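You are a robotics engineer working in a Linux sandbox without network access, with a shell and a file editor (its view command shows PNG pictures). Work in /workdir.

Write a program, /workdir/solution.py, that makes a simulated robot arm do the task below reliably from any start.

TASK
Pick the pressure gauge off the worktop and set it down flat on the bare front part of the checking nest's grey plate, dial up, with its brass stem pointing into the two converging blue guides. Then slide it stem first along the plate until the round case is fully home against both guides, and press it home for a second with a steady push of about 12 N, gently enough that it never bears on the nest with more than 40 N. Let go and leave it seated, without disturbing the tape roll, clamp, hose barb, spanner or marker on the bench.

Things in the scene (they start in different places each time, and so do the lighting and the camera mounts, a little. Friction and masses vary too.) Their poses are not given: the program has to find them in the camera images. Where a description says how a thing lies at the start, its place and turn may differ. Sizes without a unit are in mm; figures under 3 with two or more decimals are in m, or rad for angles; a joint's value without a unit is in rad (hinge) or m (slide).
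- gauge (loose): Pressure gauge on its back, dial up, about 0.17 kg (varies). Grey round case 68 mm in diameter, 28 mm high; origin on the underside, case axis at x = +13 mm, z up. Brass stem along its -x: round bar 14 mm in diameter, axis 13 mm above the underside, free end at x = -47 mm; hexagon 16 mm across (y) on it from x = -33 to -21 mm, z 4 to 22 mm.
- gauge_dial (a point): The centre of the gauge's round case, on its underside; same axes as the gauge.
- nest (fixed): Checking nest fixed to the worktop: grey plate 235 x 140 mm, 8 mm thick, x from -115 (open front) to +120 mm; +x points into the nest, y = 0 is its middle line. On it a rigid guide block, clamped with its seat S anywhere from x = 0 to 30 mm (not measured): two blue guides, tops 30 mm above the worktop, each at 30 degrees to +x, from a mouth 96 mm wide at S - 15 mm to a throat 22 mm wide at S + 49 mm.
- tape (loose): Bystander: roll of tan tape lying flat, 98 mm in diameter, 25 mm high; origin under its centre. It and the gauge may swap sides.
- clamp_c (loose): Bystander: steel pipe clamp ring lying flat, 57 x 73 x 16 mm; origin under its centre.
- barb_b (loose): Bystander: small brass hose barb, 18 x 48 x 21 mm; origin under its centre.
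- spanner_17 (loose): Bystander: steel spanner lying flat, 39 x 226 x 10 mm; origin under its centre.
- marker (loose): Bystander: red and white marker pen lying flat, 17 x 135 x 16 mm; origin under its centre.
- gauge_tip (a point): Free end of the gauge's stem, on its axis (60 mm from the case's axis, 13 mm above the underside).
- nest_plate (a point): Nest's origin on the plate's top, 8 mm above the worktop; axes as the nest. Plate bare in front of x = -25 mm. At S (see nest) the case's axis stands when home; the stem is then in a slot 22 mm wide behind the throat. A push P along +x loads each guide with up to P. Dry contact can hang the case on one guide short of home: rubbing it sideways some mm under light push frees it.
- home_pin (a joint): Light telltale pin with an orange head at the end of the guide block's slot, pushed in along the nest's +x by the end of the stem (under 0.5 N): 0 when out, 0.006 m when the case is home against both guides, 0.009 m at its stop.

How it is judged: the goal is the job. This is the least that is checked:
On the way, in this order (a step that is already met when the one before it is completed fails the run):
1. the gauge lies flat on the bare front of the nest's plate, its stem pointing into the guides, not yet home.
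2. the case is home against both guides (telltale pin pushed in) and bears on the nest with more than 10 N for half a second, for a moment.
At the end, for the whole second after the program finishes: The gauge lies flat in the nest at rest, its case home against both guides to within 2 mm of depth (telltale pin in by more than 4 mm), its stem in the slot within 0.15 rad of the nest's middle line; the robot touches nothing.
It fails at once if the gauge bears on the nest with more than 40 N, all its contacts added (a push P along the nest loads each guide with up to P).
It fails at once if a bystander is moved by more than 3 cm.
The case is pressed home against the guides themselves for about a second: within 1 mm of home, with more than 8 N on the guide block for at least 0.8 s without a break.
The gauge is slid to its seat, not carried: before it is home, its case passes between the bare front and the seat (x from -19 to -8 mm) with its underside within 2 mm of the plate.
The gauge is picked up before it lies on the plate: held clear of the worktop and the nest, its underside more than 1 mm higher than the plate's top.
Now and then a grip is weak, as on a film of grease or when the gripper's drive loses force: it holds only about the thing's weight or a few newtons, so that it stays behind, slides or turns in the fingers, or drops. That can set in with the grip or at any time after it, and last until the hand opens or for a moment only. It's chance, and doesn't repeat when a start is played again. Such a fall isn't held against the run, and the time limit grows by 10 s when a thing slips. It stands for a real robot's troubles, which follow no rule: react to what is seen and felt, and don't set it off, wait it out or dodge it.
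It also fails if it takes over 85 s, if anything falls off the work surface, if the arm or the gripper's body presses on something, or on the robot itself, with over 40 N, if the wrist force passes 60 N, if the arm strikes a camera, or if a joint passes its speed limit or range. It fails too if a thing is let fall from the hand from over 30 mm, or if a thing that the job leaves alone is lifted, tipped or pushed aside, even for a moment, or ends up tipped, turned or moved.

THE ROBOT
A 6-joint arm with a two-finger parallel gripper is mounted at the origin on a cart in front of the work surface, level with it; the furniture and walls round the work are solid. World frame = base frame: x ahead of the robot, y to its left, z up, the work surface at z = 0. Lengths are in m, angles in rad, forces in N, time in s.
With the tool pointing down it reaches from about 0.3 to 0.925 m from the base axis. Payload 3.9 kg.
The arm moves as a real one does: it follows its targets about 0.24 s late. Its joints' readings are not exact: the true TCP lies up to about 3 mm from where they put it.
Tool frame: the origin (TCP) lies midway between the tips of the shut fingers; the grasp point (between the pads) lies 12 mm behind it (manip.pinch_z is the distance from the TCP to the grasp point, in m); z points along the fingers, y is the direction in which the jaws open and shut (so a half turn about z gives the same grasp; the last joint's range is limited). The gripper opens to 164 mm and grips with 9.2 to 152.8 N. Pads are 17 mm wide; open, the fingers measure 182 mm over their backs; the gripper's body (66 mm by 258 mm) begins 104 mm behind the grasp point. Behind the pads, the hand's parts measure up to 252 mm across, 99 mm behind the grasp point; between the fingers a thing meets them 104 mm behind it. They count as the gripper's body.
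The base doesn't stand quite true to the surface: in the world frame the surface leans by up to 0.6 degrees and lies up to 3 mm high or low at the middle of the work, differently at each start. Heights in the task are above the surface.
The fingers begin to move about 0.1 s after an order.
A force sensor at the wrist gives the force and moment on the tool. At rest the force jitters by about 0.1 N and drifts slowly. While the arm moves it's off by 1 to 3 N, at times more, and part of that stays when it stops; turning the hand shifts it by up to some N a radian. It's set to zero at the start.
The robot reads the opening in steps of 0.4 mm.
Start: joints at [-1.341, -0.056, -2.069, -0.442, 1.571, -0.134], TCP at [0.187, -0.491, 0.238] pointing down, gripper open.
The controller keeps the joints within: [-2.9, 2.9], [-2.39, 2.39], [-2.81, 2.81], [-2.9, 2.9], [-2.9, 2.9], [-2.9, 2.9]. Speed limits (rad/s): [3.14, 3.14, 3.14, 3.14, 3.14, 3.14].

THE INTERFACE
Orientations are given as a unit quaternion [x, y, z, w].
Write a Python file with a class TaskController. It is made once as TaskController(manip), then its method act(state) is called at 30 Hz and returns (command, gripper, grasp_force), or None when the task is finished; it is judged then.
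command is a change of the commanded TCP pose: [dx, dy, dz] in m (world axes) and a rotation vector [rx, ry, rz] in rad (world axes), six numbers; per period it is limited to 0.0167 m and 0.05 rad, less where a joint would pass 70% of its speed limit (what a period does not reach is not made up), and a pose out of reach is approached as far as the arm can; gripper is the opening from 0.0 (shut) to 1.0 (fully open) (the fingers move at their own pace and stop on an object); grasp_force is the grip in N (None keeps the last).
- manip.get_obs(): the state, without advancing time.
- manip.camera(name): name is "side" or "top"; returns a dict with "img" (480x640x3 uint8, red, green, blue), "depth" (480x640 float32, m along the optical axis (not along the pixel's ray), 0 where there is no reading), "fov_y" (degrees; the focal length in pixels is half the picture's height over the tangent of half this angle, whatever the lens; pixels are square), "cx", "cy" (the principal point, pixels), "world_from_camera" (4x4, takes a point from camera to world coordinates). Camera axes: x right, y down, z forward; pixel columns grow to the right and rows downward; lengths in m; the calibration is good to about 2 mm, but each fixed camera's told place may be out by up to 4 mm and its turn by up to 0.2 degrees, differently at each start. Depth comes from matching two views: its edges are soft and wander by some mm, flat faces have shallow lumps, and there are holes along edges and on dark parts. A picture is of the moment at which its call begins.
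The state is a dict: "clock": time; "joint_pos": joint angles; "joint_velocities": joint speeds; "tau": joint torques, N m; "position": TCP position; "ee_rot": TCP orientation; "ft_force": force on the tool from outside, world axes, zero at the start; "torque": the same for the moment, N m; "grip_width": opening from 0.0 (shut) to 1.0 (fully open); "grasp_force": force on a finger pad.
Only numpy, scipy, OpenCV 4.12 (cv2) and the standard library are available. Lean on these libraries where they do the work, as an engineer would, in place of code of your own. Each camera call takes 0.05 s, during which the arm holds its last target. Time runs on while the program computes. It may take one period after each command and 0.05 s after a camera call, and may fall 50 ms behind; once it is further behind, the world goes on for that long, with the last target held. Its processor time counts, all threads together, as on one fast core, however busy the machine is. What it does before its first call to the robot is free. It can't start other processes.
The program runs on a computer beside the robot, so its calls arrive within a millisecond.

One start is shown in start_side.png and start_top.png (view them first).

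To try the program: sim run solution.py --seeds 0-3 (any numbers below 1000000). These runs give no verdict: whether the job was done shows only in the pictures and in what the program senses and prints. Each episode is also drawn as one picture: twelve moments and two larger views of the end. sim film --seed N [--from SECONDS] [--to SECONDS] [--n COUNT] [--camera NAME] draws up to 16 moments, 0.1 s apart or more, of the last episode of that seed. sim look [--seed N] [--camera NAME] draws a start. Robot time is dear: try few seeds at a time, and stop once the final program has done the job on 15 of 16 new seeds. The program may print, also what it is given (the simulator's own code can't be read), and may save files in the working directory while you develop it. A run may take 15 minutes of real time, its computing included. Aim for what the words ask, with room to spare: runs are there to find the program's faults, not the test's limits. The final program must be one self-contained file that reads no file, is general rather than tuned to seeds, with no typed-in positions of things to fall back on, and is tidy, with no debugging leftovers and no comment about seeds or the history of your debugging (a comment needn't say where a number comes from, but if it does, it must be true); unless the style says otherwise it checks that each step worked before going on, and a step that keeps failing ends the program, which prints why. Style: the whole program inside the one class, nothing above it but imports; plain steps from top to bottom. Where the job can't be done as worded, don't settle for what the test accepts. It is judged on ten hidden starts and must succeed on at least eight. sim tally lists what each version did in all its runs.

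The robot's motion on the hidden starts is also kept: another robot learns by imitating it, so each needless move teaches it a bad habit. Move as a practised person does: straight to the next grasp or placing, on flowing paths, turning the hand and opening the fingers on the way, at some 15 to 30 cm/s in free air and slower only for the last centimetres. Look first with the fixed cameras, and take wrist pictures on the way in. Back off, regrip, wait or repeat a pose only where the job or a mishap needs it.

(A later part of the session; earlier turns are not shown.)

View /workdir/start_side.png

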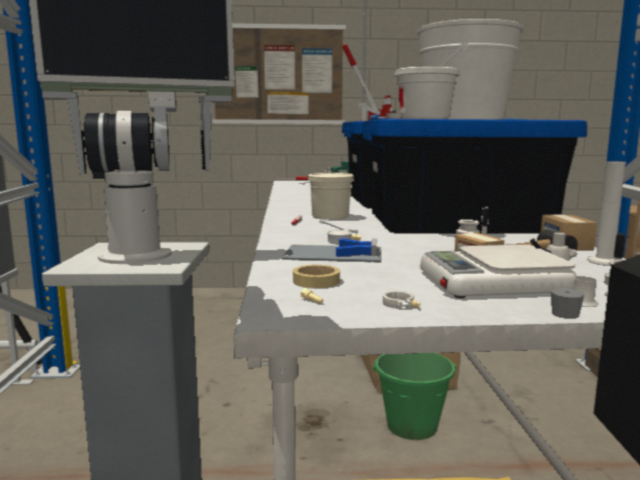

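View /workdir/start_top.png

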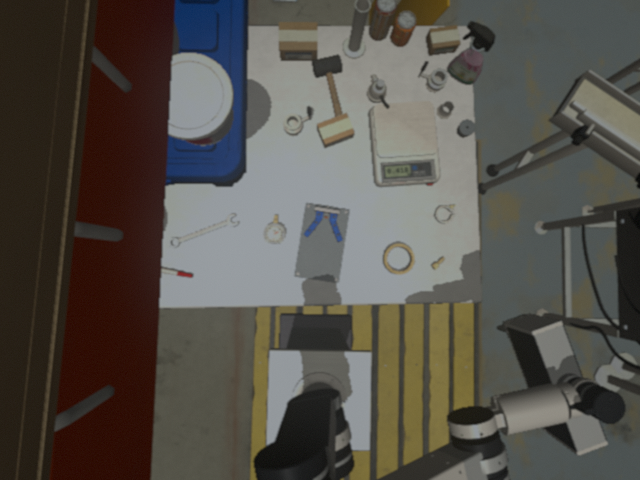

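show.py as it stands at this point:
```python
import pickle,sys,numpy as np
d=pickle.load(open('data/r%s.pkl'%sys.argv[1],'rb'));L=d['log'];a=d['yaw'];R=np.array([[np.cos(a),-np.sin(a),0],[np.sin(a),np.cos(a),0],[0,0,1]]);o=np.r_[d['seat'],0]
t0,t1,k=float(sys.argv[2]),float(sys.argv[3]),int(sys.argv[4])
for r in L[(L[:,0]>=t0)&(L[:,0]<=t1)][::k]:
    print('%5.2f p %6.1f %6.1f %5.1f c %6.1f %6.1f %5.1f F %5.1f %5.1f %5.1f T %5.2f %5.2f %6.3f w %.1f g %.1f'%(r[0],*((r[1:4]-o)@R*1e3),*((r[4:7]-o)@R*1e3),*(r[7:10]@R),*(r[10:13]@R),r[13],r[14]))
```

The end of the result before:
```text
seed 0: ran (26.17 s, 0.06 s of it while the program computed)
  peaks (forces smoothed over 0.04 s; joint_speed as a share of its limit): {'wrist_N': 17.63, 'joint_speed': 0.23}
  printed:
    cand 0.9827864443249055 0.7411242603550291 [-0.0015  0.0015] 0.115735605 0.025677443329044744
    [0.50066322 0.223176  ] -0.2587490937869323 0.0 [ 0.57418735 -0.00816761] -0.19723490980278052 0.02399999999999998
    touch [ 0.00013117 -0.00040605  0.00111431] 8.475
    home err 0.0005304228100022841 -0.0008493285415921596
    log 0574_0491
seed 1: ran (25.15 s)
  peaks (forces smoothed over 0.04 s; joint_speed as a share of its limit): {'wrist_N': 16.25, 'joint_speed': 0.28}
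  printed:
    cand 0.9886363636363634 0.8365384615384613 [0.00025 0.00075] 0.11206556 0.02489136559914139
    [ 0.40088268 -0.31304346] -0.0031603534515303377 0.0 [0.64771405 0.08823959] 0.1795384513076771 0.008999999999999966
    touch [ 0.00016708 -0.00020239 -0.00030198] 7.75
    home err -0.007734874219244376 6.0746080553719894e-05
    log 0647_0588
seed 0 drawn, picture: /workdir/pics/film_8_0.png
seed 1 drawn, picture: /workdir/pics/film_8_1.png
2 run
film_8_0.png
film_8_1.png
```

View /workdir/pics/film_8_1.png

```bash
cd /workdir; python3 show.py 0574_0491 0 3.5 12;python3 show.py 0574_0491 3.5 11.5 3; python3 show.py 0574_0491 11.5 26 7
```

```bash
cd /workdir; python3 show.py 0647_0588 1.5 25 6; python3 - <<'E'
import pickle,numpy as np,cv2
rows=[]
for k in('0574_0491','0647_0588'):
  d=pickle.load(open(f'data/r{k}.pkl','rb'))
  for j in(0,1):
    r=[]
    for n,s in d['snaps'].items():
        c=s[j];T=c['world_from_camera'];p=(np.r_[d['seat']-[.03,0],.03]-T[:3,3])@T[:3,:3];f=240/np.tan(np.radians(c['fov_y'])/2);u,v=(p[:2]/p[2]*f+[c['cx'],c['cy']]).astype(int)
        w=(80,48)[j];h=w*3//4
        r.append(cv2.resize(c['img'][v-h:v+h,u-w:u+w,::-1],(480,360),interpolation=2))
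    rows.append(np.hstack(r))
cv2.imwrite('a.png',np.vstack(rows))
E
```

View /workdir/a.png

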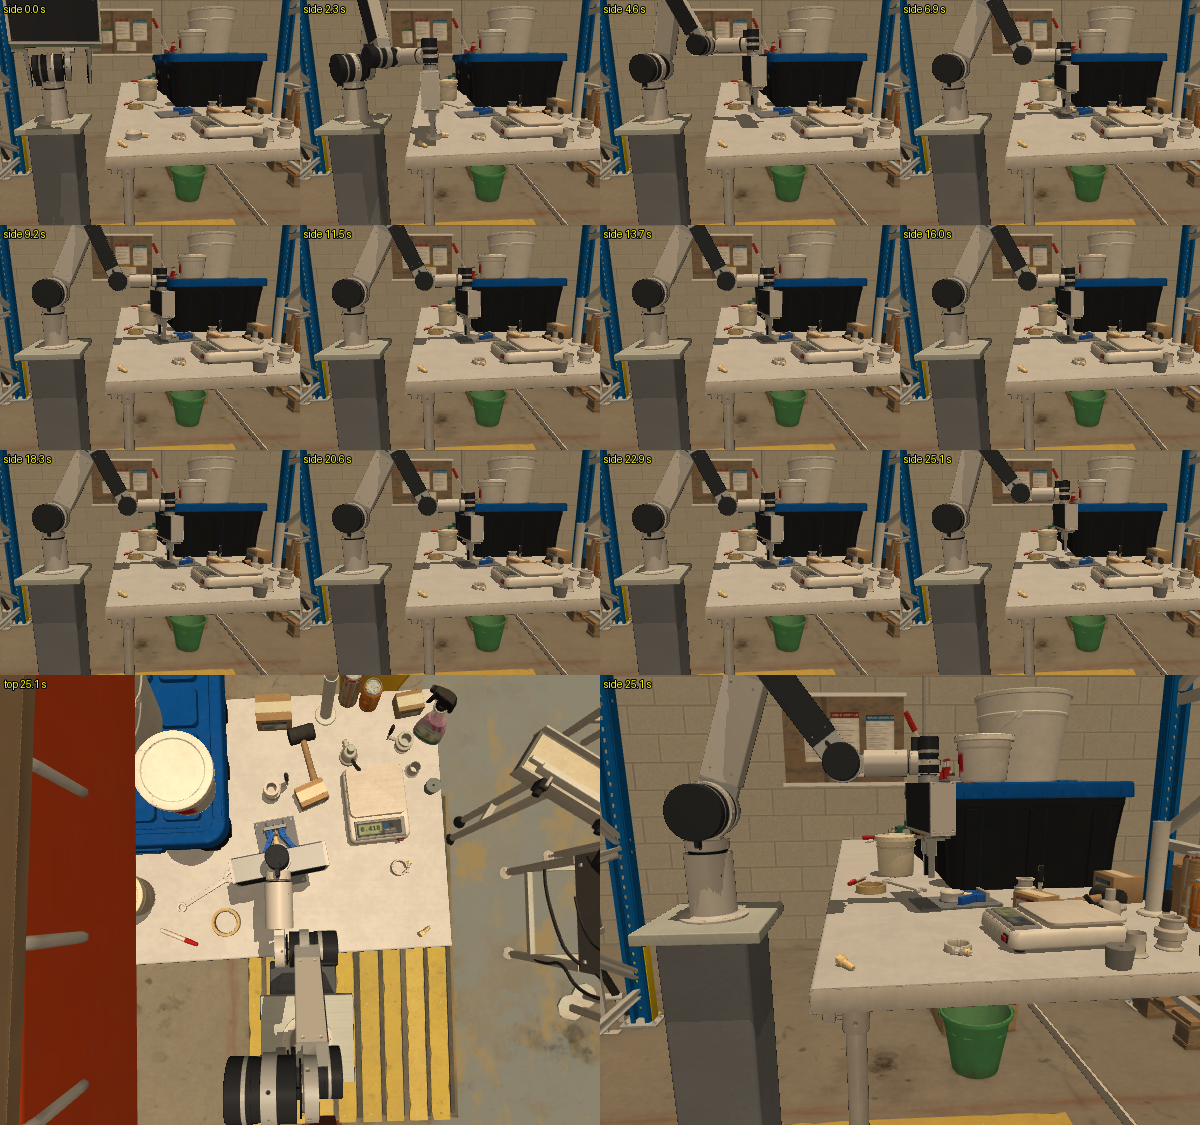

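```text
 0.00 p -285.5 -548.7 238.1 c -285.2 -548.0 238.0 F   0.0   0.0   0.0 T  0.00 -0.00  0.000 w 163.9 g 0.0
 0.61 p -279.4 -532.5 236.8 c -262.2 -483.0 231.3 F  -1.4  -1.4   0.2 T -0.15  0.06 -0.003 w 125.7 g 0.0
 1.01 p -247.9 -445.4 228.2 c -226.7 -377.4 220.3 F   0.4   0.5  -0.6 T -0.01  0.01 -0.007 w 91.9 g 0.0
 1.41 p -213.4 -340.2 217.1 c -194.2 -270.8 209.0 F  -0.9   1.1  -0.9 T -0.00  0.01  0.010 w 91.9 g 0.0
 1.81 p -182.2 -233.5 205.5 c -165.7 -163.1 197.2 F  -1.1   0.5  -1.1 T -0.01  0.01 -0.003 w 91.9 g 0.0
 2.21 p -155.8 -125.7 194.1 c -143.4  -54.1 184.9 F  -2.5  -0.9   0.3 T -0.02  0.01  0.002 w 91.9 g 0.0
 2.61 p -138.0  -16.3 180.6 c -130.9   56.3 171.3 F  -0.9  -0.9  -0.5 T -0.03  0.00  0.009 w 91.9 g 0.0
 3.01 p -127.3   93.6 165.2 c -121.5  165.4 148.2 F  -2.5  -2.6   0.4 T -0.02  0.03  0.018 w 91.9 g 0.0
 3.41 p -118.4  193.5 127.4 c -117.4  212.5  70.5 F  -2.2   0.8   1.4 T  0.19  0.05  0.008 w 91.9 g 0.0
 3.51 p -116.8  204.7 107.4 c -117.4  212.5  51.6 F   0.1   1.6  -0.7 T  0.15 -0.01  0.006 w 91.9 g 0.0
 3.61 p -116.7  209.6  85.7 c -117.4  212.5  36.4 F  -1.2   0.7  -2.5 T  0.04  0.03  0.001 w 91.9 g 0.0
 3.71 p -116.8  211.6  65.9 c -117.4  212.5  24.8 F  -0.8  -1.1  -0.6 T  0.02  0.01  0.005 w 91.9 g 0.0
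 3.81 p -117.0  212.4  48.9 c -117.4  212.5  16.9 F  -0.3  -0.5  -1.4 T  0.00  0.02  0.014 w 91.9 g 0.0
 3.91 p -117.2  212.6  35.4 c -117.4  212.5  12.9 F  -0.3  -0.0  -1.4 T -0.01  0.02  0.011 w 91.9 g 0.0
 4.01 p -117.3  212.7  25.4 c -117.4  212.5  12.9 F  -1.2   0.3  -1.0 T -0.01  0.03  0.006 w 91.9 g 0.0
 4.11 p -117.4  212.6  19.2 c -117.4  212.5  12.9 F  -0.6  -0.5  -0.5 T -0.01  0.02  0.007 w 91.9 g 0.0
 4.21 p -117.3  212.5  16.1 c -117.4  212.5  12.9 F  -0.6  -0.3  -0.4 T -0.01  0.02  0.017 w 91.9 g 0.0
 4.31 p -117.3  212.5  14.7 c -117.4  212.5  12.9 F  -0.7  -0.4  -0.8 T -0.02  0.03  0.007 w 91.9 g 0.0
 4.41 p -117.3  212.5  14.1 c -117.4  212.5  12.9 F  -1.2  -0.3  -0.5 T -0.02  0.03  0.008 w 87.1 g 0.0
 4.51 p -117.4  212.4  13.7 c -117.4  212.5  12.9 F  -0.9  -0.6  -0.4 T -0.02  0.03  0.007 w 73.6 g 0.0
 4.61 p -117.2  212.4  13.6 c -117.4  212.5  12.9 F  -1.7  -0.7   1.7 T -0.13  0.19  0.005 w 67.6 g 20.0
 4.71 p -117.2  212.4  13.6 c -117.4  212.5  12.9 F  -2.0  -0.9   3.0 T -0.17  0.28  0.010 w 67.6 g 20.0
 4.81 p -117.2  212.4  13.6 c -117.4  212.5  12.9 F  -2.3  -0.4   3.8 T -0.02  0.33  0.004 w 67.6 g 20.0
 4.91 p -117.1  212.4  13.6 c -117.4  212.5  12.9 F  -1.9   0.3   4.3 T  0.12  0.30  0.008 w 67.6 g 20.0
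 5.01 p -117.1  212.3  13.6 c -117.4  212.5  12.9 F  -2.0   0.5   5.1 T  0.17  0.32  0.018 w 67.6 g 20.0
 5.11 p -117.0  212.3  13.6 c -117.4  212.3  17.5 F  -2.1   0.5   5.2 T  0.19  0.29  0.013 w 67.6 g 20.0
 5.21 p -117.3  212.1  13.6 c -117.1  210.2  29.0 F  -0.5  -0.5  -2.2 T  0.05 -0.04  0.011 w 67.6 g 20.0
 5.31 p -118.5  211.0  16.1 c -115.7  201.4  45.2 F  -0.4  -0.3  -4.4 T  0.04  0.02 -0.011 w 67.6 g 20.0
 5.41 p -118.3  208.7  24.6 c -112.5  180.9  60.0 F  -2.0   1.5  -4.1 T  0.14  0.05  0.008 w 67.6 g 20.0
 5.51 p -115.9  201.9  37.8 c -108.3  154.4  67.9 F  -1.5   0.7  -1.7 T  0.25  0.04  0.001 w 67.6 g 20.0
 5.61 p -112.3  187.3  51.5 c -104.0  126.9  70.9 F  -1.2   1.8  -0.8 T  0.18  0.05  0.006 w 67.6 g 20.0
 5.71 p -108.6  166.0  61.3 c  -99.6   99.3  71.0 F  -0.1  -0.8   0.1 T  0.09  0.02  0.008 w 67.6 g 20.0
 5.81 p -104.5  141.2  67.2 c  -95.3   72.1  69.3 F  -0.2  -0.1  -0.6 T  0.05  0.03  0.012 w 67.6 g 20.0
 5.91 p -100.4  114.7  69.5 c  -91.6   48.4  65.6 F   0.0  -0.9  -0.8 T -0.00  0.00  0.008 w 67.6 g 20.0
 6.01 p  -96.6   88.2  69.0 c  -88.5   28.7  59.9 F  -0.8   0.1  -0.7 T -0.07  0.02  0.002 w 67.6 g 20.0
 6.11 p  -92.8   63.8  66.8 c  -86.2   13.8  51.8 F  -1.1  -1.0  -1.2 T -0.12  0.08  0.023 w 67.6 g 20.0
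 6.21 p  -89.3   42.5  62.8 c  -84.7    4.6  42.1 F  -1.6  -2.3  -0.9 T -0.14 -0.01  0.016 w 67.6 g 20.0
 6.31 p  -86.8   25.5  56.1 c  -84.1    0.9  33.1 F  -1.8  -2.7  -1.7 T -0.16  0.02  0.016 w 67.6 g 20.0
 6.41 p  -85.1   13.4  47.9 c  -84.0    0.0  27.2 F  -1.1  -1.7  -2.2 T -0.16  0.01  0.009 w 67.6 g 20.0
 6.51 p  -84.3    6.0  39.6 c  -84.0   -0.0  25.6 F  -2.2  -2.0  -2.8 T -0.11  0.02  0.007 w 67.6 g 20.0
 6.61 p  -84.0    2.3  33.0 c  -84.0   -0.0  25.6 F  -1.2  -1.0  -2.9 T -0.07  0.03  0.013 w 67.6 g 20.0
 6.71 p  -83.9    0.7  29.2 c  -84.0   -0.0  25.6 F  -0.5  -0.3  -2.3 T -0.03  0.02  0.012 w 67.6 g 20.0
 6.81 p  -83.8    0.1  27.5 c  -84.0   -0.0  25.6 F  -1.1  -0.7  -2.5 T -0.02  0.04  0.012 w 67.6 g 20.0
 6.91 p  -83.8   -0.1  26.7 c  -84.0   -0.0  25.4 F  -1.4  -0.1  -2.0 T -0.00  0.04  0.014 w 67.6 g 20.0
 7.01 p  -83.7   -0.2  26.4 c  -84.0   -0.0  25.0 F  -1.3  -0.4  -2.0 T -0.01  0.05  0.017 w 67.6 g 20.0
 7.11 p  -83.7   -0.3  26.1 c  -84.0   -0.0  24.6 F  -1.5  -0.1  -2.0 T -0.01  0.04  0.003 w 67.6 g 20.0
 7.21 p  -83.8   -0.3  25.7 c  -84.0   -0.0  24.2 F  -1.3  -0.2  -2.0 T -0.01  0.04  0.018 w 67.6 g 20.0
 7.31 p  -83.8   -0.3  25.3 c  -84.0   -0.0  23.8 F  -0.8  -0.3  -2.2 T -0.00  0.01  0.010 w 67.6 g 20.0
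 7.41 p  -83.8   -0.4  24.9 c  -84.0   -0.0  23.4 F  -1.1  -0.4  -2.0 T -0.01  0.02  0.010 w 67.6 g 20.0
 7.51 p  -83.8   -0.4  24.5 c  -84.0   -0.0  23.0 F  -0.9  -0.2  -2.3 T -0.00  0.02  0.013 w 67.6 g 20.0
 7.61 p  -83.8   -0.4  24.1 c  -84.0   -0.0  22.6 F  -0.7  -0.2  -2.2 T -0.01  0.03  0.007 w 67.6 g 20.0
 7.71 p  -83.8   -0.4  23.7 c  -84.0   -0.0  22.2 F  -0.8  -0.0  -2.2 T -0.00  0.02  0.005 w 67.6 g 20.0
 7.81 p  -83.8   -0.4  23.3 c  -84.0   -0.0  21.8 F  -0.6  -0.0  -2.4 T  0.00  0.02  0.013 w 67.6 g 20.0
 7.91 p  -83.8   -0.4  22.9 c  -84.0   -0.0  21.4 F  -0.8   0.0  -2.0 T  0.00  0.03  0.007 w 67.6 g 20.0
 8.01 p  -83.8   -0.4  22.5 c  -84.0   -0.0  21.0 F  -0.9  -0.4  -2.0 T -0.01  0.02  0.026 w 67.6 g 20.0
 8.11 p  -83.8   -0.4  22.1 c  -84.0   -0.0  20.6 F  -0.7  -0.2  -2.0 T  0.00  0.02  0.016 w 67.6 g 20.0
 8.21 p  -83.8   -0.3  21.7 c  -84.0   -0.0  20.2 F  -1.1  -0.2  -1.7 T -0.02  0.04  0.004 w 67.6 g 20.0
 8.31 p  -83.8   -0.3  21.3 c  -84.0   -0.0  19.8 F  -1.2  -0.5  -1.7 T  0.00  0.03  0.016 w 67.6 g 20.0
 8.41 p  -83.8   -0.3  20.9 c  -84.0   -0.0  19.4 F  -1.2  -0.6  -1.7 T -0.02  0.03 -0.000 w 67.6 g 20.0
 8.51 p  -83.7   -0.3  20.6 c  -84.0   -0.0  19.3 F  -1.8  -0.1   1.4 T -0.01  0.23  0.012 w 67.6 g 20.0
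 8.61 p  -83.3   -0.3  20.6 c  -84.0   -0.0  19.3 F  -2.8  -0.8   6.2 T -0.05  0.52  0.013 w 67.6 g 20.0
 8.71 p  -83.0   -0.3  20.6 c  -84.0   -0.0  19.3 F  -3.2  -0.8   8.4 T -0.06  0.65  0.009 w 67.6 g 20.0
 8.81 p  -82.9   -0.3  20.6 c  -84.0   -0.0  19.3 F  -3.3  -0.7   8.9 T -0.08  0.68  0.004 w 67.6 g 20.0
 8.91 p  -82.9   -0.3  20.6 c  -84.0   -0.0  19.3 F  -3.5  -0.7   9.2 T -0.09  0.69  0.015 w 67.6 g 20.0
 9.01 p  -82.9   -0.3  20.6 c  -84.0   -0.0  19.3 F  -3.7  -0.6   9.4 T -0.09  0.75  0.010 w 67.6 g 20.0
 9.11 p  -83.0   -0.3  20.5 c  -84.0   -0.0  19.3 F  -1.4  -0.8  -0.4 T -0.03  0.05 -0.000 w 69.2 g 0.0
 9.21 p  -83.3   -0.3  20.1 c  -84.0   -0.0  19.3 F  -1.2  -0.7  -0.1 T -0.01  0.04  0.019 w 80.4 g 0.0
 9.31 p  -83.5   -0.3  19.9 c  -84.0   -0.0  19.3 F  -1.0  -0.6   0.1 T -0.01  0.04  0.010 w 83.5 g 0.0
 9.51 p  -83.7   -0.3  19.8 c  -86.3   -0.0  19.3 F  -0.9  -0.3  -0.2 T -0.01  0.02  0.007 w 83.9 g 0.0
 9.61 p  -84.1   -0.4  19.6 c  -95.7   -0.0  19.5 F   0.2  -0.6   0.9 T -0.02 -0.04  0.003 w 83.9 g 0.0
 9.71 p  -87.2   -0.6  18.9 c -109.8   -0.0  19.9 F  -0.3  -0.6  -0.8 T -0.02 -0.07  0.005 w 83.9 g 0.0
 9.81 p  -93.7   -0.9  19.3 c -121.1   -0.0  20.1 F   0.0  -0.8  -0.0 T -0.02 -0.09  0.001 w 83.9 g 0.0
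 9.91 p -103.9   -0.9  19.7 c -128.6   -0.0  20.3 F  -1.3   0.1  -0.6 T -0.02  0.02 -0.005 w 83.9 g 0.0
10.01 p -114.2   -0.7  20.1 c -132.0   -0.0  20.4 F  -2.4   0.2  -1.3 T -0.01  0.08  0.003 w 83.9 g 0.0
10.11 p -122.5   -0.5  20.4 c -132.0   -0.0  20.4 F  -1.5  -0.6  -0.0 T -0.00  0.12  0.008 w 83.9 g 0.0
10.21 p -127.5   -0.4  20.6 c -132.0   -0.0  20.4 F  -2.2  -0.4  -0.5 T -0.03  0.10  0.011 w 78.8 g 0.0
10.31 p -129.9   -0.4  20.7 c -132.0   -0.0  20.4 F  -1.1  -0.9  -0.1 T -0.01  0.06  0.006 w 65.6 g 0.0
10.41 p -131.0   -0.3  20.8 c -132.0   -0.0  20.4 F  -1.4  -0.3   0.0 T -0.02  0.03  0.013 w 50.9 g 0.0
10.51 p -131.4   -0.4  20.8 c -132.0   -0.0  20.4 F  -1.0  -0.2  -0.1 T -0.00  0.04  0.007 w 36.6 g 0.0
10.61 p -131.6   -0.4  20.8 c -132.0   -0.0  20.4 F  -1.0  -0.4  -0.2 T -0.01  0.03  0.001 w 32.6 g 0.0
10.71 p -131.7   -0.4  20.8 c -132.0   -0.0  20.4 F  -0.9  -0.4  -0.1 T -0.01  0.01  0.010 w 32.2 g 0.0
10.91 p -131.8   -0.4  20.8 c -128.0   -0.0  20.3 F  -0.8  -0.2   0.0 T -0.01  0.03  0.006 w 31.8 g 0.0
11.01 p -131.7   -0.3  20.8 c -123.0    0.0  20.3 F  -1.8  -0.5  -0.4 T -0.02  0.13  0.008 w 31.8 g 0.0
11.11 p -129.1   -0.2  21.1 c -118.0   -0.0  20.3 F  -1.5  -1.1  -0.6 T -0.02  0.06  0.020 w 31.8 g 0.0
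11.21 p -125.2    0.1  21.1 c -113.0   -0.0  20.3 F  -1.7   0.2  -0.7 T  0.00  0.05  0.011 w 31.8 g 0.0
11.31 p -120.6    0.1  21.0 c -108.0   -0.0  20.3 F  -1.9  -0.8   0.3 T  0.04  0.20  0.030 w 31.8 g 0.3
11.41 p -115.7   -0.0  20.9 c -103.0   -0.0  20.3 F  -1.1  -1.0  -0.4 T -0.00  0.18  0.012 w 31.8 g 0.3
11.51 p -110.7   -0.2  20.8 c  -98.0   -0.0  20.3 F  -1.6  -0.4  -0.3 T -0.02  0.18  0.023 w 31.8 g 0.3
11.74 p  -99.1   -0.3  20.8 c  -86.3   -0.0  20.3 F  -1.1  -1.6   0.6 T -0.03  0.19  0.010 w 31.8 g 0.3
11.97 p  -87.4   -0.3  20.8 c  -74.7   -0.0  20.3 F  -1.3  -1.0   0.1 T -0.02  0.18  0.006 w 31.8 g 0.3
12.21 p  -75.8   -0.4  20.7 c  -63.0   -0.0  20.3 F  -1.5  -0.9   0.5 T -0.02  0.16  0.011 w 31.8 g 0.3
12.44 p  -64.4   -0.3  20.7 c  -58.5   -0.0  20.3 F  -1.7   0.1   0.1 T -0.01  0.08  0.013 w 31.8 g 0.2
12.68 p  -59.3   -0.3  20.7 c  -58.4   -0.0  20.3 F  -1.4  -0.5  -0.5 T -0.01  0.12  0.010 w 31.8 g 0.2
12.91 p  -58.3   -0.3  20.7 c  -57.5   -0.0  20.3 F  -1.3  -0.5  -0.4 T -0.02  0.13  0.011 w 31.8 g 0.2
13.14 p  -57.5   -0.4  20.7 c  -56.7   -0.0  20.3 F  -1.1  -0.5  -0.3 T -0.02  0.13  0.002 w 31.8 g 0.2
13.38 p  -56.6   -0.4  20.7 c  -55.9   -0.1  20.3 F  -1.6  -0.5  -0.5 T -0.01  0.13  0.010 w 31.8 g 0.2
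13.61 p  -55.8   -0.4  20.7 c  -55.1   -0.1  20.2 F  -1.6  -0.4  -0.5 T -0.01  0.13  0.011 w 31.8 g 0.2
13.84 p  -55.0   -0.4  20.7 c  -54.2   -0.1  20.2 F  -1.5  -0.6  -0.6 T -0.01  0.13  0.018 w 31.8 g 0.2
14.07 p  -54.2   -0.4  20.7 c  -53.4   -0.1  20.2 F  -1.6  -0.2  -0.4 T -0.00  0.13  0.009 w 31.8 g 0.2
14.31 p  -53.4   -0.5  20.7 c  -52.6   -0.1  20.2 F  -1.7  -0.3  -0.5 T  0.00  0.13  0.014 w 31.8 g 0.2
14.54 p  -52.5   -0.5  20.7 c  -51.8   -0.2  20.2 F  -1.6  -0.7  -0.5 T -0.02  0.14  0.006 w 31.8 g 0.2
14.78 p  -51.7   -0.5  20.7 c  -51.0   -0.2  20.2 F  -1.3  -0.5  -0.6 T -0.01  0.13  0.015 w 31.8 g 0.2
15.01 p  -50.9   -0.6  20.7 c  -50.2   -0.2  20.2 F  -1.6  -0.5  -0.7 T -0.01  0.13  0.012 w 31.8 g 0.2
15.24 p  -50.1   -0.6  20.7 c  -49.3   -0.3  20.2 F  -1.4  -0.4  -0.5 T -0.01  0.13  0.013 w 31.8 g 0.2
15.47 p  -49.3   -0.6  20.7 c  -48.5   -0.3  20.2 F  -1.6  -0.7  -0.7 T -0.01  0.13  0.014 w 31.8 g 0.2
15.71 p  -48.4   -0.6  20.7 c  -47.7   -0.3  20.2 F  -1.0  -0.2  -0.4 T  0.00  0.11  0.012 w 31.8 g 0.2
15.94 p  -47.6   -0.7  20.7 c  -46.8   -0.3  20.2 F  -1.5   0.0  -0.8 T  0.00  0.12  0.014 w 31.8 g 0.2
16.18 p  -46.8   -0.7  20.7 c  -46.0   -0.3  20.2 F  -1.6  -0.3  -0.6 T -0.00  0.12  0.001 w 31.8 g 0.2
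16.41 p  -46.0   -0.7  20.7 c  -45.2   -0.4  20.2 F  -1.8  -0.6  -0.4 T -0.01  0.13  0.007 w 31.8 g 0.2
16.64 p  -45.1   -0.7  20.7 c  -44.4   -0.4  20.2 F  -1.6  -0.1  -0.5 T -0.01  0.13  0.022 w 31.8 g 0.2
16.88 p  -44.3   -0.7  20.7 c  -43.6   -0.4  20.2 F  -1.4  -0.2  -0.6 T -0.01  0.14 -0.002 w 31.8 g 0.2
17.11 p  -43.5   -0.7  20.7 c  -42.7   -0.4  20.2 F  -1.5  -0.3  -0.1 T -0.01  0.15  0.016 w 31.8 g 0.2
17.34 p  -42.6   -0.8  20.7 c  -41.9   -0.4  20.2 F  -1.4  -0.6  -0.8 T -0.02  0.15  0.008 w 31.8 g 0.2
17.57 p  -41.8   -0.8  20.7 c  -41.1   -0.5  20.2 F  -1.8  -0.8  -1.2 T -0.03  0.16  0.018 w 31.8 g 0.3
17.81 p  -41.1   -0.8  20.6 c  -40.3   -0.5  20.2 F  -1.9  -0.4  -0.9 T -0.01  0.17  0.017 w 31.8 g 0.3
18.04 p  -40.2   -0.8  20.7 c  -39.5   -0.5  20.2 F  -1.5  -0.3  -0.6 T -0.01  0.15  0.023 w 31.8 g 0.3
18.27 p  -39.4   -0.9  20.7 c  -38.7   -0.5  20.2 F  -1.6  -0.5  -0.8 T -0.02  0.17 -0.000 w 31.8 g 0.3
18.51 p  -38.6   -0.9  20.7 c  -37.9   -0.6  20.2 F  -1.8  -0.3  -0.5 T  0.05  0.24  0.003 w 31.8 g 0.4
18.74 p  -38.2   -0.8  20.5 c  -37.2   -0.6  20.2 F  -7.3   0.1   3.4 T  0.20  1.63  0.017 w 31.8 g 2.6
18.98 p  -38.0   -0.8  20.3 c  -37.1   -0.5  20.2 F -12.8  -0.4   8.6 T  0.10  3.08  0.043 w 31.8 g 5.0
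19.21 p  -38.0   -0.8  20.3 c  -37.1   -0.6  20.2 F -14.9  -0.4  10.9 T  0.06  3.66  0.040 w 31.8 g 5.9
19.44 p  -38.0   -0.8  20.3 c  -37.2   -0.6  20.2 F -14.5  -0.7  10.5 T -0.05  3.57  0.044 w 31.8 g 5.9
19.68 p  -37.9   -0.8  20.3 c  -37.3   -0.7  20.2 F -14.5  -0.9  10.5 T -0.05  3.57  0.031 w 31.8 g 5.9
19.91 p  -38.0   -0.8  20.2 c  -37.4   -0.7  20.2 F -14.5  -0.8  10.5 T -0.06  3.57  0.039 w 31.8 g 5.9
20.14 p  -38.0   -0.9  20.3 c  -37.5   -0.7  20.2 F -14.7  -0.2  10.7 T  0.12  3.61  0.046 w 31.8 g 6.0
20.38 p  -37.9   -0.9  20.3 c  -37.6   -0.7  20.2 F -14.7  -0.0  10.7 T  0.15  3.60  0.034 w 31.8 g 6.0
20.61 p  -37.9   -0.9  20.3 c  -37.7   -0.7  20.2 F -14.7   0.1  10.7 T  0.14  3.60  0.053 w 31.8 g 6.0
20.84 p  -38.0   -0.9  20.2 c  -37.8   -0.7  20.2 F -14.5  -0.0  10.7 T  0.15  3.60  0.045 w 31.8 g 6.0
21.07 p  -37.9   -0.9  20.3 c  -37.9   -0.7  20.2 F -14.6   0.1  10.5 T  0.15  3.60  0.046 w 31.8 g 6.0
21.31 p  -38.0   -0.9  20.2 c  -38.0   -0.7  20.2 F -14.8  -0.0  10.5 T  0.15  3.62  0.033 w 31.8 g 6.0
21.54 p  -38.0   -0.9  20.3 c  -38.0   -0.6  20.2 F -13.6   0.2  10.5 T  0.16  3.31  0.047 w 31.8 g 5.6
21.77 p  -38.0   -0.8  20.3 c  -38.0   -0.6  20.2 F -13.1   0.2  10.1 T  0.18  3.21  0.041 w 31.8 g 5.4
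22.01 p  -38.0   -0.9  20.2 c  -38.0   -0.6  20.2 F -13.1   0.3  10.1 T  0.17  3.21  0.038 w 31.8 g 5.4
22.24 p  -38.0   -0.9  20.3 c  -38.0   -0.6  20.2 F -13.1   0.3  10.1 T  0.17  3.20  0.052 w 31.8 g 5.4
22.48 p  -38.0   -0.9  20.3 c  -38.0   -0.5  20.2 F -12.8   0.3  10.1 T  0.17  3.21  0.039 w 31.8 g 5.4
22.71 p  -38.0   -0.8  20.3 c  -38.0   -0.5  20.2 F -12.9   0.4  10.1 T  0.16  3.19  0.044 w 31.8 g 5.4
22.94 p  -38.0   -0.9  20.3 c  -38.0   -0.5  20.2 F -13.0   0.4  10.2 T  0.17  3.20  0.061 w 31.8 g 5.4
23.18 p  -38.0   -0.9  20.3 c  -38.0   -0.4  20.2 F -13.1   0.3  10.2 T  0.18  3.20  0.033 w 31.8 g 5.4
23.41 p  -38.0   -0.9  20.3 c  -37.9   -0.4  20.2 F -13.2   0.3  10.1 T  0.17  3.21  0.055 w 31.8 g 5.4
23.64 p  -38.0   -0.9  20.2 c  -37.9   -0.4  20.2 F -13.1   0.2  10.2 T  0.18  3.22  0.045 w 31.8 g 5.4
23.98 p  -38.6   -0.9  20.6 c  -54.3   -0.4  33.0 F  -0.0  -0.3  -1.2 T  0.06 -0.03  0.016 w 31.8 g 0.1
24.21 p  -51.5   -1.4  34.8 c  -65.2   -0.4  66.0 F  -1.2  -0.4  -0.6 T -0.01  0.06  0.008 w 31.8 g 0.0
24.44 p  -61.8   -1.3  62.6 c  -67.9   -0.4  80.3 F  -2.0  -1.4   0.8 T -0.02  0.06  0.006 w 31.8 g 0.0
24.68 p  -67.0   -1.1  77.0 c  -67.9   -0.4  80.3 F  -1.6  -0.2   0.6 T -0.01  0.06  0.012 w 31.8 g 0.0
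```

```text
 1.52 p -337.8 -366.5 151.3 c -314.5 -350.8  91.7 F   2.0   0.5   1.9 T  0.11 -0.16  0.030 w 91.9 g 0.0
 1.72 p -318.2 -355.3 107.0 c -314.5 -350.8  50.4 F   0.3   1.0  -0.6 T  0.06 -0.10  0.030 w 91.9 g 0.0
 1.92 p -314.3 -352.5  64.3 c -314.5 -350.8  23.6 F   0.8   1.0   0.4 T  0.02 -0.02  0.021 w 91.9 g 0.0
 2.12 p -314.0 -351.6  33.8 c -314.5 -350.8  11.9 F   0.2   1.2  -1.1 T  0.02 -0.01  0.010 w 91.9 g 0.0
 2.32 p -314.2 -351.1  17.8 c -314.5 -350.8  11.9 F   0.9   1.1  -0.4 T  0.02 -0.00  0.012 w 91.9 g 0.0
 2.52 p -314.2 -351.0  13.5 c -314.5 -350.8  11.9 F   0.2   1.1   0.1 T  0.01  0.00  0.008 w 91.9 g 0.0
 2.72 p -314.2 -351.0  12.7 c -314.5 -350.8  11.9 F  -0.1   0.1   0.4 T -0.17  0.09  0.012 w 73.6 g 0.2
 2.92 p -314.2 -351.1  12.5 c -314.5 -350.8  11.9 F  -0.5   2.5   5.2 T  0.36  0.21  0.027 w 67.6 g 20.0
 3.12 p -314.1 -351.1  12.5 c -314.5 -350.8  11.9 F  -0.5   2.5   5.9 T  0.38  0.24  0.024 w 67.6 g 20.0
 3.32 p -314.1 -351.1  12.6 c -314.3 -350.5  16.5 F  -0.7   2.8   6.0 T  0.43  0.26  0.034 w 67.6 g 20.0
 3.52 p -315.1 -349.4  15.2 c -304.8 -336.8  40.8 F  -0.9   0.6  -3.0 T -0.07  0.07  0.026 w 67.6 g 20.0
 3.72 p -307.2 -338.9  33.9 c -276.2 -296.0  59.7 F  -0.5  -0.7  -1.9 T -0.19  0.15  0.029 w 67.6 g 20.0
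 3.92 p -282.9 -307.8  54.0 c -244.4 -250.6  67.4 F  -1.3   0.9  -2.8 T -0.08  0.04  0.011 w 67.6 g 20.0
 4.12 p -252.9 -264.9  64.5 c -212.3 -204.7  70.2 F   1.2  -0.1  -0.2 T -0.04 -0.01  0.002 w 67.6 g 20.0
 4.32 p -222.0 -219.1  68.4 c -180.2 -158.9  70.2 F   1.6  -0.1  -2.3 T -0.02 -0.02  0.011 w 67.6 g 20.0
 4.52 p -189.8 -173.8  70.2 c -148.1 -113.0  68.2 F   1.5   1.3  -0.7 T  0.01 -0.00  0.021 w 67.6 g 20.0
 4.72 p -157.8 -128.1  68.9 c -116.3  -67.6  63.2 F   0.9  -0.1  -1.3 T  0.00  0.00  0.016 w 67.6 g 20.0
 4.92 p -126.1  -83.1  64.9 c  -90.4  -30.6  54.3 F   0.2   1.7  -2.1 T  0.05 -0.02  0.012 w 67.6 g 20.0
 5.12 p  -99.5  -43.7  56.8 c  -74.1   -7.2  41.0 F   0.7   1.4  -1.7 T  0.08 -0.05  0.016 w 67.6 g 20.0
 5.32 p  -80.4  -16.4  45.0 c  -69.1   -0.1  27.1 F   0.5   1.9  -0.9 T  0.13 -0.09  0.025 w 67.6 g 20.0
 5.52 p  -71.9   -3.8  31.7 c  -69.0    0.0  24.9 F   0.9   1.7  -1.7 T  0.07 -0.05  0.007 w 67.6 g 20.0
 5.72 p  -69.6   -0.9  26.4 c  -69.0    0.0  24.9 F   0.2   1.1  -2.2 T  0.01 -0.01  0.016 w 67.6 g 20.0
 5.92 p  -69.0   -0.3  25.5 c  -69.0    0.0  24.5 F   0.2   0.9  -1.7 T  0.00  0.01  0.025 w 67.6 g 20.0
 6.12 p  -68.9   -0.1  25.1 c  -69.0    0.0  23.7 F   0.3   1.1  -1.6 T  0.00  0.01  0.023 w 67.6 g 20.0
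 6.32 p  -68.7   -0.2  24.4 c  -69.0    0.0  22.9 F  -0.1   1.2  -2.0 T  0.01  0.00  0.026 w 67.6 g 20.0
 6.52 p  -68.5   -0.2  23.7 c  -69.0    0.0  22.1 F   0.2   0.9  -1.7 T  0.01  0.01  0.017 w 67.6 g 20.0
 6.72 p  -68.4   -0.3  23.0 c  -69.0    0.0  21.3 F   0.4   0.8  -1.5 T -0.01 -0.01  0.023 w 67.6 g 20.0
 6.92 p  -68.7   -0.2  22.0 c  -69.0    0.0  20.5 F   0.4   1.3  -1.9 T  0.00  0.00  0.016 w 67.6 g 20.0
 7.12 p  -68.9   -0.2  21.1 c  -69.0    0.0  19.7 F   0.3   1.2  -1.5 T  0.01  0.00  0.008 w 67.6 g 20.0
 7.32 p  -69.0   -0.1  20.2 c  -69.0    0.0  18.9 F   0.2   0.7  -1.4 T  0.01  0.01  0.014 w 67.6 g 20.0
 7.52 p  -69.0   -0.2  19.5 c  -69.0    0.0  18.1 F   0.1   1.0  -1.4 T  0.00  0.00  0.024 w 67.6 g 20.0
 7.72 p  -69.0   -0.2  18.7 c  -69.0    0.0  17.3 F   0.2   1.0  -0.4 T -0.00  0.06  0.018 w 67.6 g 20.0
 7.92 p  -68.4   -0.3  18.6 c  -69.0    0.0  17.3 F  -1.6   1.1   7.4 T  0.01  0.48  0.016 w 67.6 g 20.0
 8.12 p  -68.2   -0.3  18.6 c  -69.0    0.0  17.3 F  -1.8   1.1   9.0 T  0.05  0.58  0.015 w 67.6 g 20.0
 8.32 p  -68.1   -0.4  18.6 c  -69.0    0.0  17.3 F  -2.1   1.2   9.3 T  0.08  0.66  0.021 w 67.6 g 20.0
 8.52 p  -68.6   -0.3  17.9 c  -69.0    0.0  17.3 F   0.3   1.1   0.3 T -0.00 -0.01  0.017 w 82.4 g 0.0
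 8.82 p  -68.9   -0.2  17.6 c  -73.7    0.0  17.5 F   0.4   1.0   0.3 T -0.00 -0.03  0.019 w 83.9 g 0.0
 9.02 p  -74.1    0.5  16.7 c  -99.0    0.0  18.2 F   1.4   0.5  -0.8 T  0.02 -0.13  0.010 w 83.9 g 0.0
 9.22 p  -92.7    0.3  17.8 c -115.2   -0.0  18.7 F   0.7   1.0   0.6 T  0.01  0.00  0.026 w 83.9 g 0.0
 9.42 p -109.7   -0.0  18.6 c -117.0   -0.0  18.7 F  -0.4   1.3  -0.4 T -0.00  0.08  0.007 w 83.9 g 0.0
 9.62 p -115.6   -0.2  18.9 c -117.0   -0.0  18.7 F   0.2   1.2   0.4 T  0.00  0.01  0.019 w 60.5 g 0.0
 9.82 p -116.7   -0.2  19.0 c -117.0   -0.0  18.7 F   0.5   1.1   0.4 T  0.00 -0.02  0.014 w 34.2 g 0.0
10.02 p -116.9   -0.2  19.0 c -116.2    0.0  18.7 F   0.3   1.2  -0.1 T  0.00 -0.01  0.021 w 32.2 g 0.0
10.32 p -116.2   -0.3  19.3 c -106.3   -0.0  18.6 F   0.2   0.6   0.3 T  0.01  0.06  0.019 w 31.8 g 0.0
10.52 p -108.8   -0.8  19.3 c  -96.3    0.0  18.6 F   0.5   0.3  -0.2 T -0.01  0.00  0.035 w 31.8 g 0.0
10.72 p  -99.3   -0.4  18.9 c  -86.3   -0.0  18.5 F  -0.5   0.6   0.7 T  0.01  0.12  0.014 w 31.8 g 0.3
10.92 p  -89.3   -0.3  18.8 c  -76.3   -0.0  18.4 F   0.2   1.3   0.7 T  0.00  0.14  0.025 w 31.8 g 0.3
11.12 p  -79.3   -0.2  18.7 c  -66.3    0.0  18.3 F   0.0   0.8   0.5 T  0.01  0.15  0.022 w 31.8 g 0.3
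11.32 p  -69.3   -0.2  18.6 c  -58.5   -0.0  18.2 F   0.3   2.3   0.6 T  0.01  0.11  0.030 w 31.8 g 0.2
11.52 p  -61.3   -0.2  18.5 c  -58.5   -0.0  18.2 F   0.6   0.5  -0.0 T  0.01  0.06  0.027 w 31.8 g 0.2
11.72 p  -59.1   -0.2  18.5 c  -58.1   -0.0  18.2 F  -0.0   0.6  -0.1 T -0.00  0.10  0.023 w 31.8 g 0.2
11.92 p  -58.3   -0.2  18.5 c  -57.4   -0.0  18.2 F  -0.1   0.9  -0.2 T  0.00  0.10  0.015 w 31.8 g 0.2
12.12 p  -57.7   -0.1  18.5 c  -56.7   -0.0  18.2 F   0.1   0.8  -0.2 T  0.00  0.09  0.023 w 31.8 g 0.2
12.32 p  -57.0   -0.2  18.5 c  -56.0   -0.0  18.2 F  -0.0   0.8  -0.0 T  0.01  0.10  0.015 w 31.8 g 0.2
12.52 p  -56.3   -0.2  18.5 c  -55.3   -0.0  18.2 F  -0.2   1.1   0.6 T  0.00  0.10  0.029 w 31.8 g 0.2
12.72 p  -55.5   -0.2  18.5 c  -54.6   -0.0  18.2 F  -0.4   1.1   0.5 T  0.00  0.09  0.016 w 31.8 g 0.2
12.92 p  -54.9   -0.2  18.5 c  -53.9    0.0  18.2 F   0.0   1.1   0.2 T  0.00  0.08  0.021 w 31.8 g 0.2
13.12 p  -54.1   -0.2  18.5 c  -53.2    0.0  18.2 F   0.1   1.1   0.0 T  0.00  0.10  0.020 w 31.8 g 0.2
13.32 p  -53.4   -0.1  18.5 c  -52.5    0.0  18.2 F   0.2   1.3   0.1 T  0.01  0.09  0.018 w 31.8 g 0.2
13.52 p  -52.7   -0.1  18.5 c  -51.8    0.0  18.2 F   0.2   1.2   0.2 T  0.01  0.08  0.020 w 31.8 g 0.2
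13.72 p  -52.0   -0.1  18.4 c  -51.1    0.0  18.2 F  -0.2   1.0  -0.4 T  0.01  0.10  0.027 w 31.8 g 0.2
13.92 p  -51.3   -0.1  18.5 c  -50.4    0.1  18.2 F   0.1   1.3  -0.5 T  0.01  0.09  0.018 w 31.8 g 0.2
14.12 p  -50.6   -0.1  18.5 c  -49.6    0.1  18.2 F   0.3   1.0  -0.4 T  0.01  0.09  0.019 w 31.8 g 0.2
14.32 p  -49.9   -0.1  18.4 c  -48.9    0.1  18.2 F  -0.1   1.1  -0.3 T  0.00  0.09  0.021 w 31.8 g 0.2
14.52 p  -49.1   -0.0  18.5 c  -48.2    0.1  18.1 F  -0.2   1.3  -0.5 T  0.01  0.09  0.021 w 31.8 g 0.2
14.72 p  -48.4   -0.0  18.4 c  -47.5    0.1  18.1 F   0.0   1.1  -0.2 T  0.00  0.09  0.020 w 31.8 g 0.2
14.92 p  -47.7   -0.0  18.5 c  -46.8    0.1  18.1 F  -0.0   1.4  -0.3 T  0.01  0.08  0.017 w 31.8 g 0.2
15.12 p  -47.0    0.0  18.4 c  -46.1    0.2  18.1 F  -0.3   0.8  -0.2 T -0.00  0.08  0.011 w 31.8 g 0.2
15.32 p  -46.5    0.1  18.3 c  -45.5    0.1  18.1 F  -5.1   0.5   1.1 T  0.07  0.48  0.491 w 31.8 g 0.7
15.52 p  -46.3    0.1  18.2 c  -45.4    0.1  18.1 F -12.3  -0.4   4.9 T  0.15  1.16  1.072 w 31.8 g 1.7
15.72 p  -46.2    0.1  18.2 c  -45.5   -0.0  18.1 F -14.6  -0.4   5.9 T  0.19  1.42  1.219 w 31.8 g 2.1
15.92 p  -46.2    0.1  18.2 c  -45.7   -0.1  18.1 F -14.6  -0.2   6.1 T  0.19  1.43  1.200 w 31.8 g 2.1
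16.12 p  -46.2    0.1  18.1 c  -45.9   -0.1  18.1 F -14.3  -0.4   5.9 T  0.17  1.44  1.143 w 31.8 g 2.1
16.32 p  -46.2    0.1  18.2 c  -46.0   -0.2  18.1 F -14.0  -0.3   6.0 T  0.17  1.44  1.124 w 31.8 g 2.1
16.52 p  -46.2    0.1  18.1 c  -46.2   -0.3  18.1 F -14.0  -0.5   5.8 T  0.17  1.45  1.069 w 31.8 g 2.1
16.72 p  -46.2    0.1  18.2 c  -46.3   -0.4  18.1 F -13.6  -0.3   5.9 T  0.15  1.44  1.035 w 31.8 g 2.2
16.92 p  -46.2    0.1  18.2 c  -46.4   -0.5  18.1 F -13.3  -0.5   5.8 T  0.14  1.42  1.013 w 31.8 g 2.1
17.12 p  -46.2    0.0  18.1 c  -46.5   -0.5  18.1 F -11.7  -0.1   5.1 T  0.10  1.23  0.912 w 31.8 g 1.9
17.32 p  -46.2    0.1  18.1 c  -46.4   -0.6  18.1 F -10.9   0.1   4.9 T  0.08  1.10  0.871 w 31.8 g 1.7
17.52 p  -46.2    0.1  18.2 c  -46.4   -0.6  18.1 F -10.9   0.0   4.8 T  0.09  1.10  0.866 w 31.8 g 1.7
17.72 p  -46.2    0.1  18.1 c  -46.3   -0.7  18.1 F -10.9   0.1   4.8 T  0.09  1.10  0.876 w 31.8 g 1.7
17.92 p  -46.2    0.1  18.2 c  -46.3   -0.7  18.1 F -10.7   0.1   4.9 T  0.08  1.11  0.873 w 31.8 g 1.7
18.12 p  -46.2    0.1  18.2 c  -46.2   -0.8  18.1 F -10.6  -0.0   4.8 T  0.08  1.11  0.838 w 31.8 g 1.7
18.32 p  -46.2    0.1  18.2 c  -46.1   -0.8  18.1 F -10.7   0.1   4.8 T  0.08  1.11  0.829 w 31.8 g 1.7
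18.52 p  -46.3    0.1  18.1 c  -46.1   -0.9  18.1 F -10.5  -0.0   4.9 T  0.08  1.11  0.813 w 31.8 g 1.7
18.72 p  -46.3    0.1  18.1 c  -46.0   -0.9  18.1 F -10.4   0.1   4.8 T  0.07  1.11  0.803 w 31.8 g 1.7
18.92 p  -46.2    0.1  18.1 c  -45.9   -1.0  18.1 F -10.4   0.4   4.8 T  0.11  1.11  0.797 w 31.8 g 1.7
19.12 p  -46.3    0.0  18.1 c  -45.8   -1.0  18.1 F -10.4   0.7   4.7 T  0.16  1.09  0.803 w 31.8 g 1.7
19.32 p  -46.3    0.1  18.1 c  -45.7   -1.0  18.1 F -10.1   0.6   4.7 T  0.16  1.09  0.788 w 31.8 g 1.7
19.52 p  -46.2    0.1  18.2 c  -45.7   -1.0  18.1 F -10.2   0.5   4.8 T  0.16  1.10  0.793 w 31.8 g 1.7
19.72 p  -46.2    0.0  18.1 c  -45.6   -1.0  18.1 F -10.9   0.8   4.7 T  0.16  1.14  0.828 w 31.8 g 1.7
19.92 p  -46.2    0.0  18.2 c  -45.5   -1.0  18.1 F -11.5   0.7   4.6 T  0.16  1.31  0.847 w 31.8 g 2.0
20.12 p  -46.2    0.0  18.2 c  -45.5   -1.0  18.1 F -11.9   0.8   4.6 T  0.17  1.36  0.883 w 31.8 g 2.1
20.32 p  -46.2    0.0  18.2 c  -45.6   -1.0  18.1 F -12.3   0.7   5.1 T  0.20  1.41  0.894 w 31.8 g 2.2
20.52 p  -46.2    0.0  18.1 c  -45.6   -1.1  18.1 F -12.4   0.7   5.1 T  0.19  1.42  0.889 w 31.8 g 2.2
20.72 p  -46.2    0.0  18.1 c  -45.6   -1.1  18.1 F -12.3   0.5   5.0 T  0.19  1.40  0.886 w 31.8 g 2.2
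20.92 p  -46.2    0.0  18.1 c  -45.7   -1.1  18.1 F -12.4   0.6   5.1 T  0.20  1.41  0.887 w 31.8 g 2.2
21.12 p  -46.2    0.0  18.2 c  -45.7   -1.1  18.1 F -11.9   1.0   5.0 T  0.22  1.38  0.872 w 31.8 g 2.1
21.32 p  -46.2   -0.0  18.2 c  -45.7   -1.1  18.1 F -12.0   1.0   5.2 T  0.23  1.36  0.875 w 31.8 g 2.1
21.52 p  -46.2    0.1  18.1 c  -45.7   -1.1  18.1 F -12.0   1.1   5.1 T  0.23  1.38  0.883 w 31.8 g 2.1
21.72 p  -46.2    0.0  18.1 c  -45.7   -1.1  18.1 F -11.9   1.1   4.9 T  0.23  1.37  0.876 w 31.8 g 2.1
21.92 p  -46.2    0.0  18.2 c  -45.7   -1.0  18.1 F -11.8   1.1   5.1 T  0.23  1.37  0.872 w 31.8 g 2.1
22.12 p  -46.2    0.0  18.1 c  -45.7   -1.0  18.1 F -11.9   1.1   5.0 T  0.23  1.37  0.874 w 31.8 g 2.1
22.32 p  -46.2    0.0  18.2 c  -45.7   -1.0  18.1 F -11.8   1.0   5.0 T  0.24  1.37  0.881 w 31.8 g 2.1
22.52 p  -46.2    0.1  18.1 c  -45.7   -1.0  18.1 F -11.9   1.0   5.1 T  0.23  1.36  0.887 w 31.8 g 2.1
22.82 p  -46.2    0.0  18.1 c  -50.3   -1.0  19.0 F -11.8   1.0   5.1 T  0.24  1.36  0.888 w 31.8 g 2.1
23.02 p  -49.3   -0.3  19.6 c  -66.9   -1.0  41.9 F   1.6   1.5  -1.3 T  0.01 -0.09  0.029 w 31.8 g 0.0
23.22 p  -61.7   -0.9  36.6 c  -73.7   -1.0  67.4 F   1.6   0.2  -0.3 T  0.00  0.02  0.012 w 31.8 g 0.0
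23.42 p  -70.0   -1.0  60.5 c  -75.8   -1.0  78.4 F   0.3   1.6   0.7 T -0.00  0.02  0.024 w 31.8 g 0.0
23.62 p  -74.3   -1.0  74.3 c  -75.8   -1.0  78.4 F   0.4   0.6   0.7 T -0.00  0.01  0.008 w 31.8 g 0.0
```

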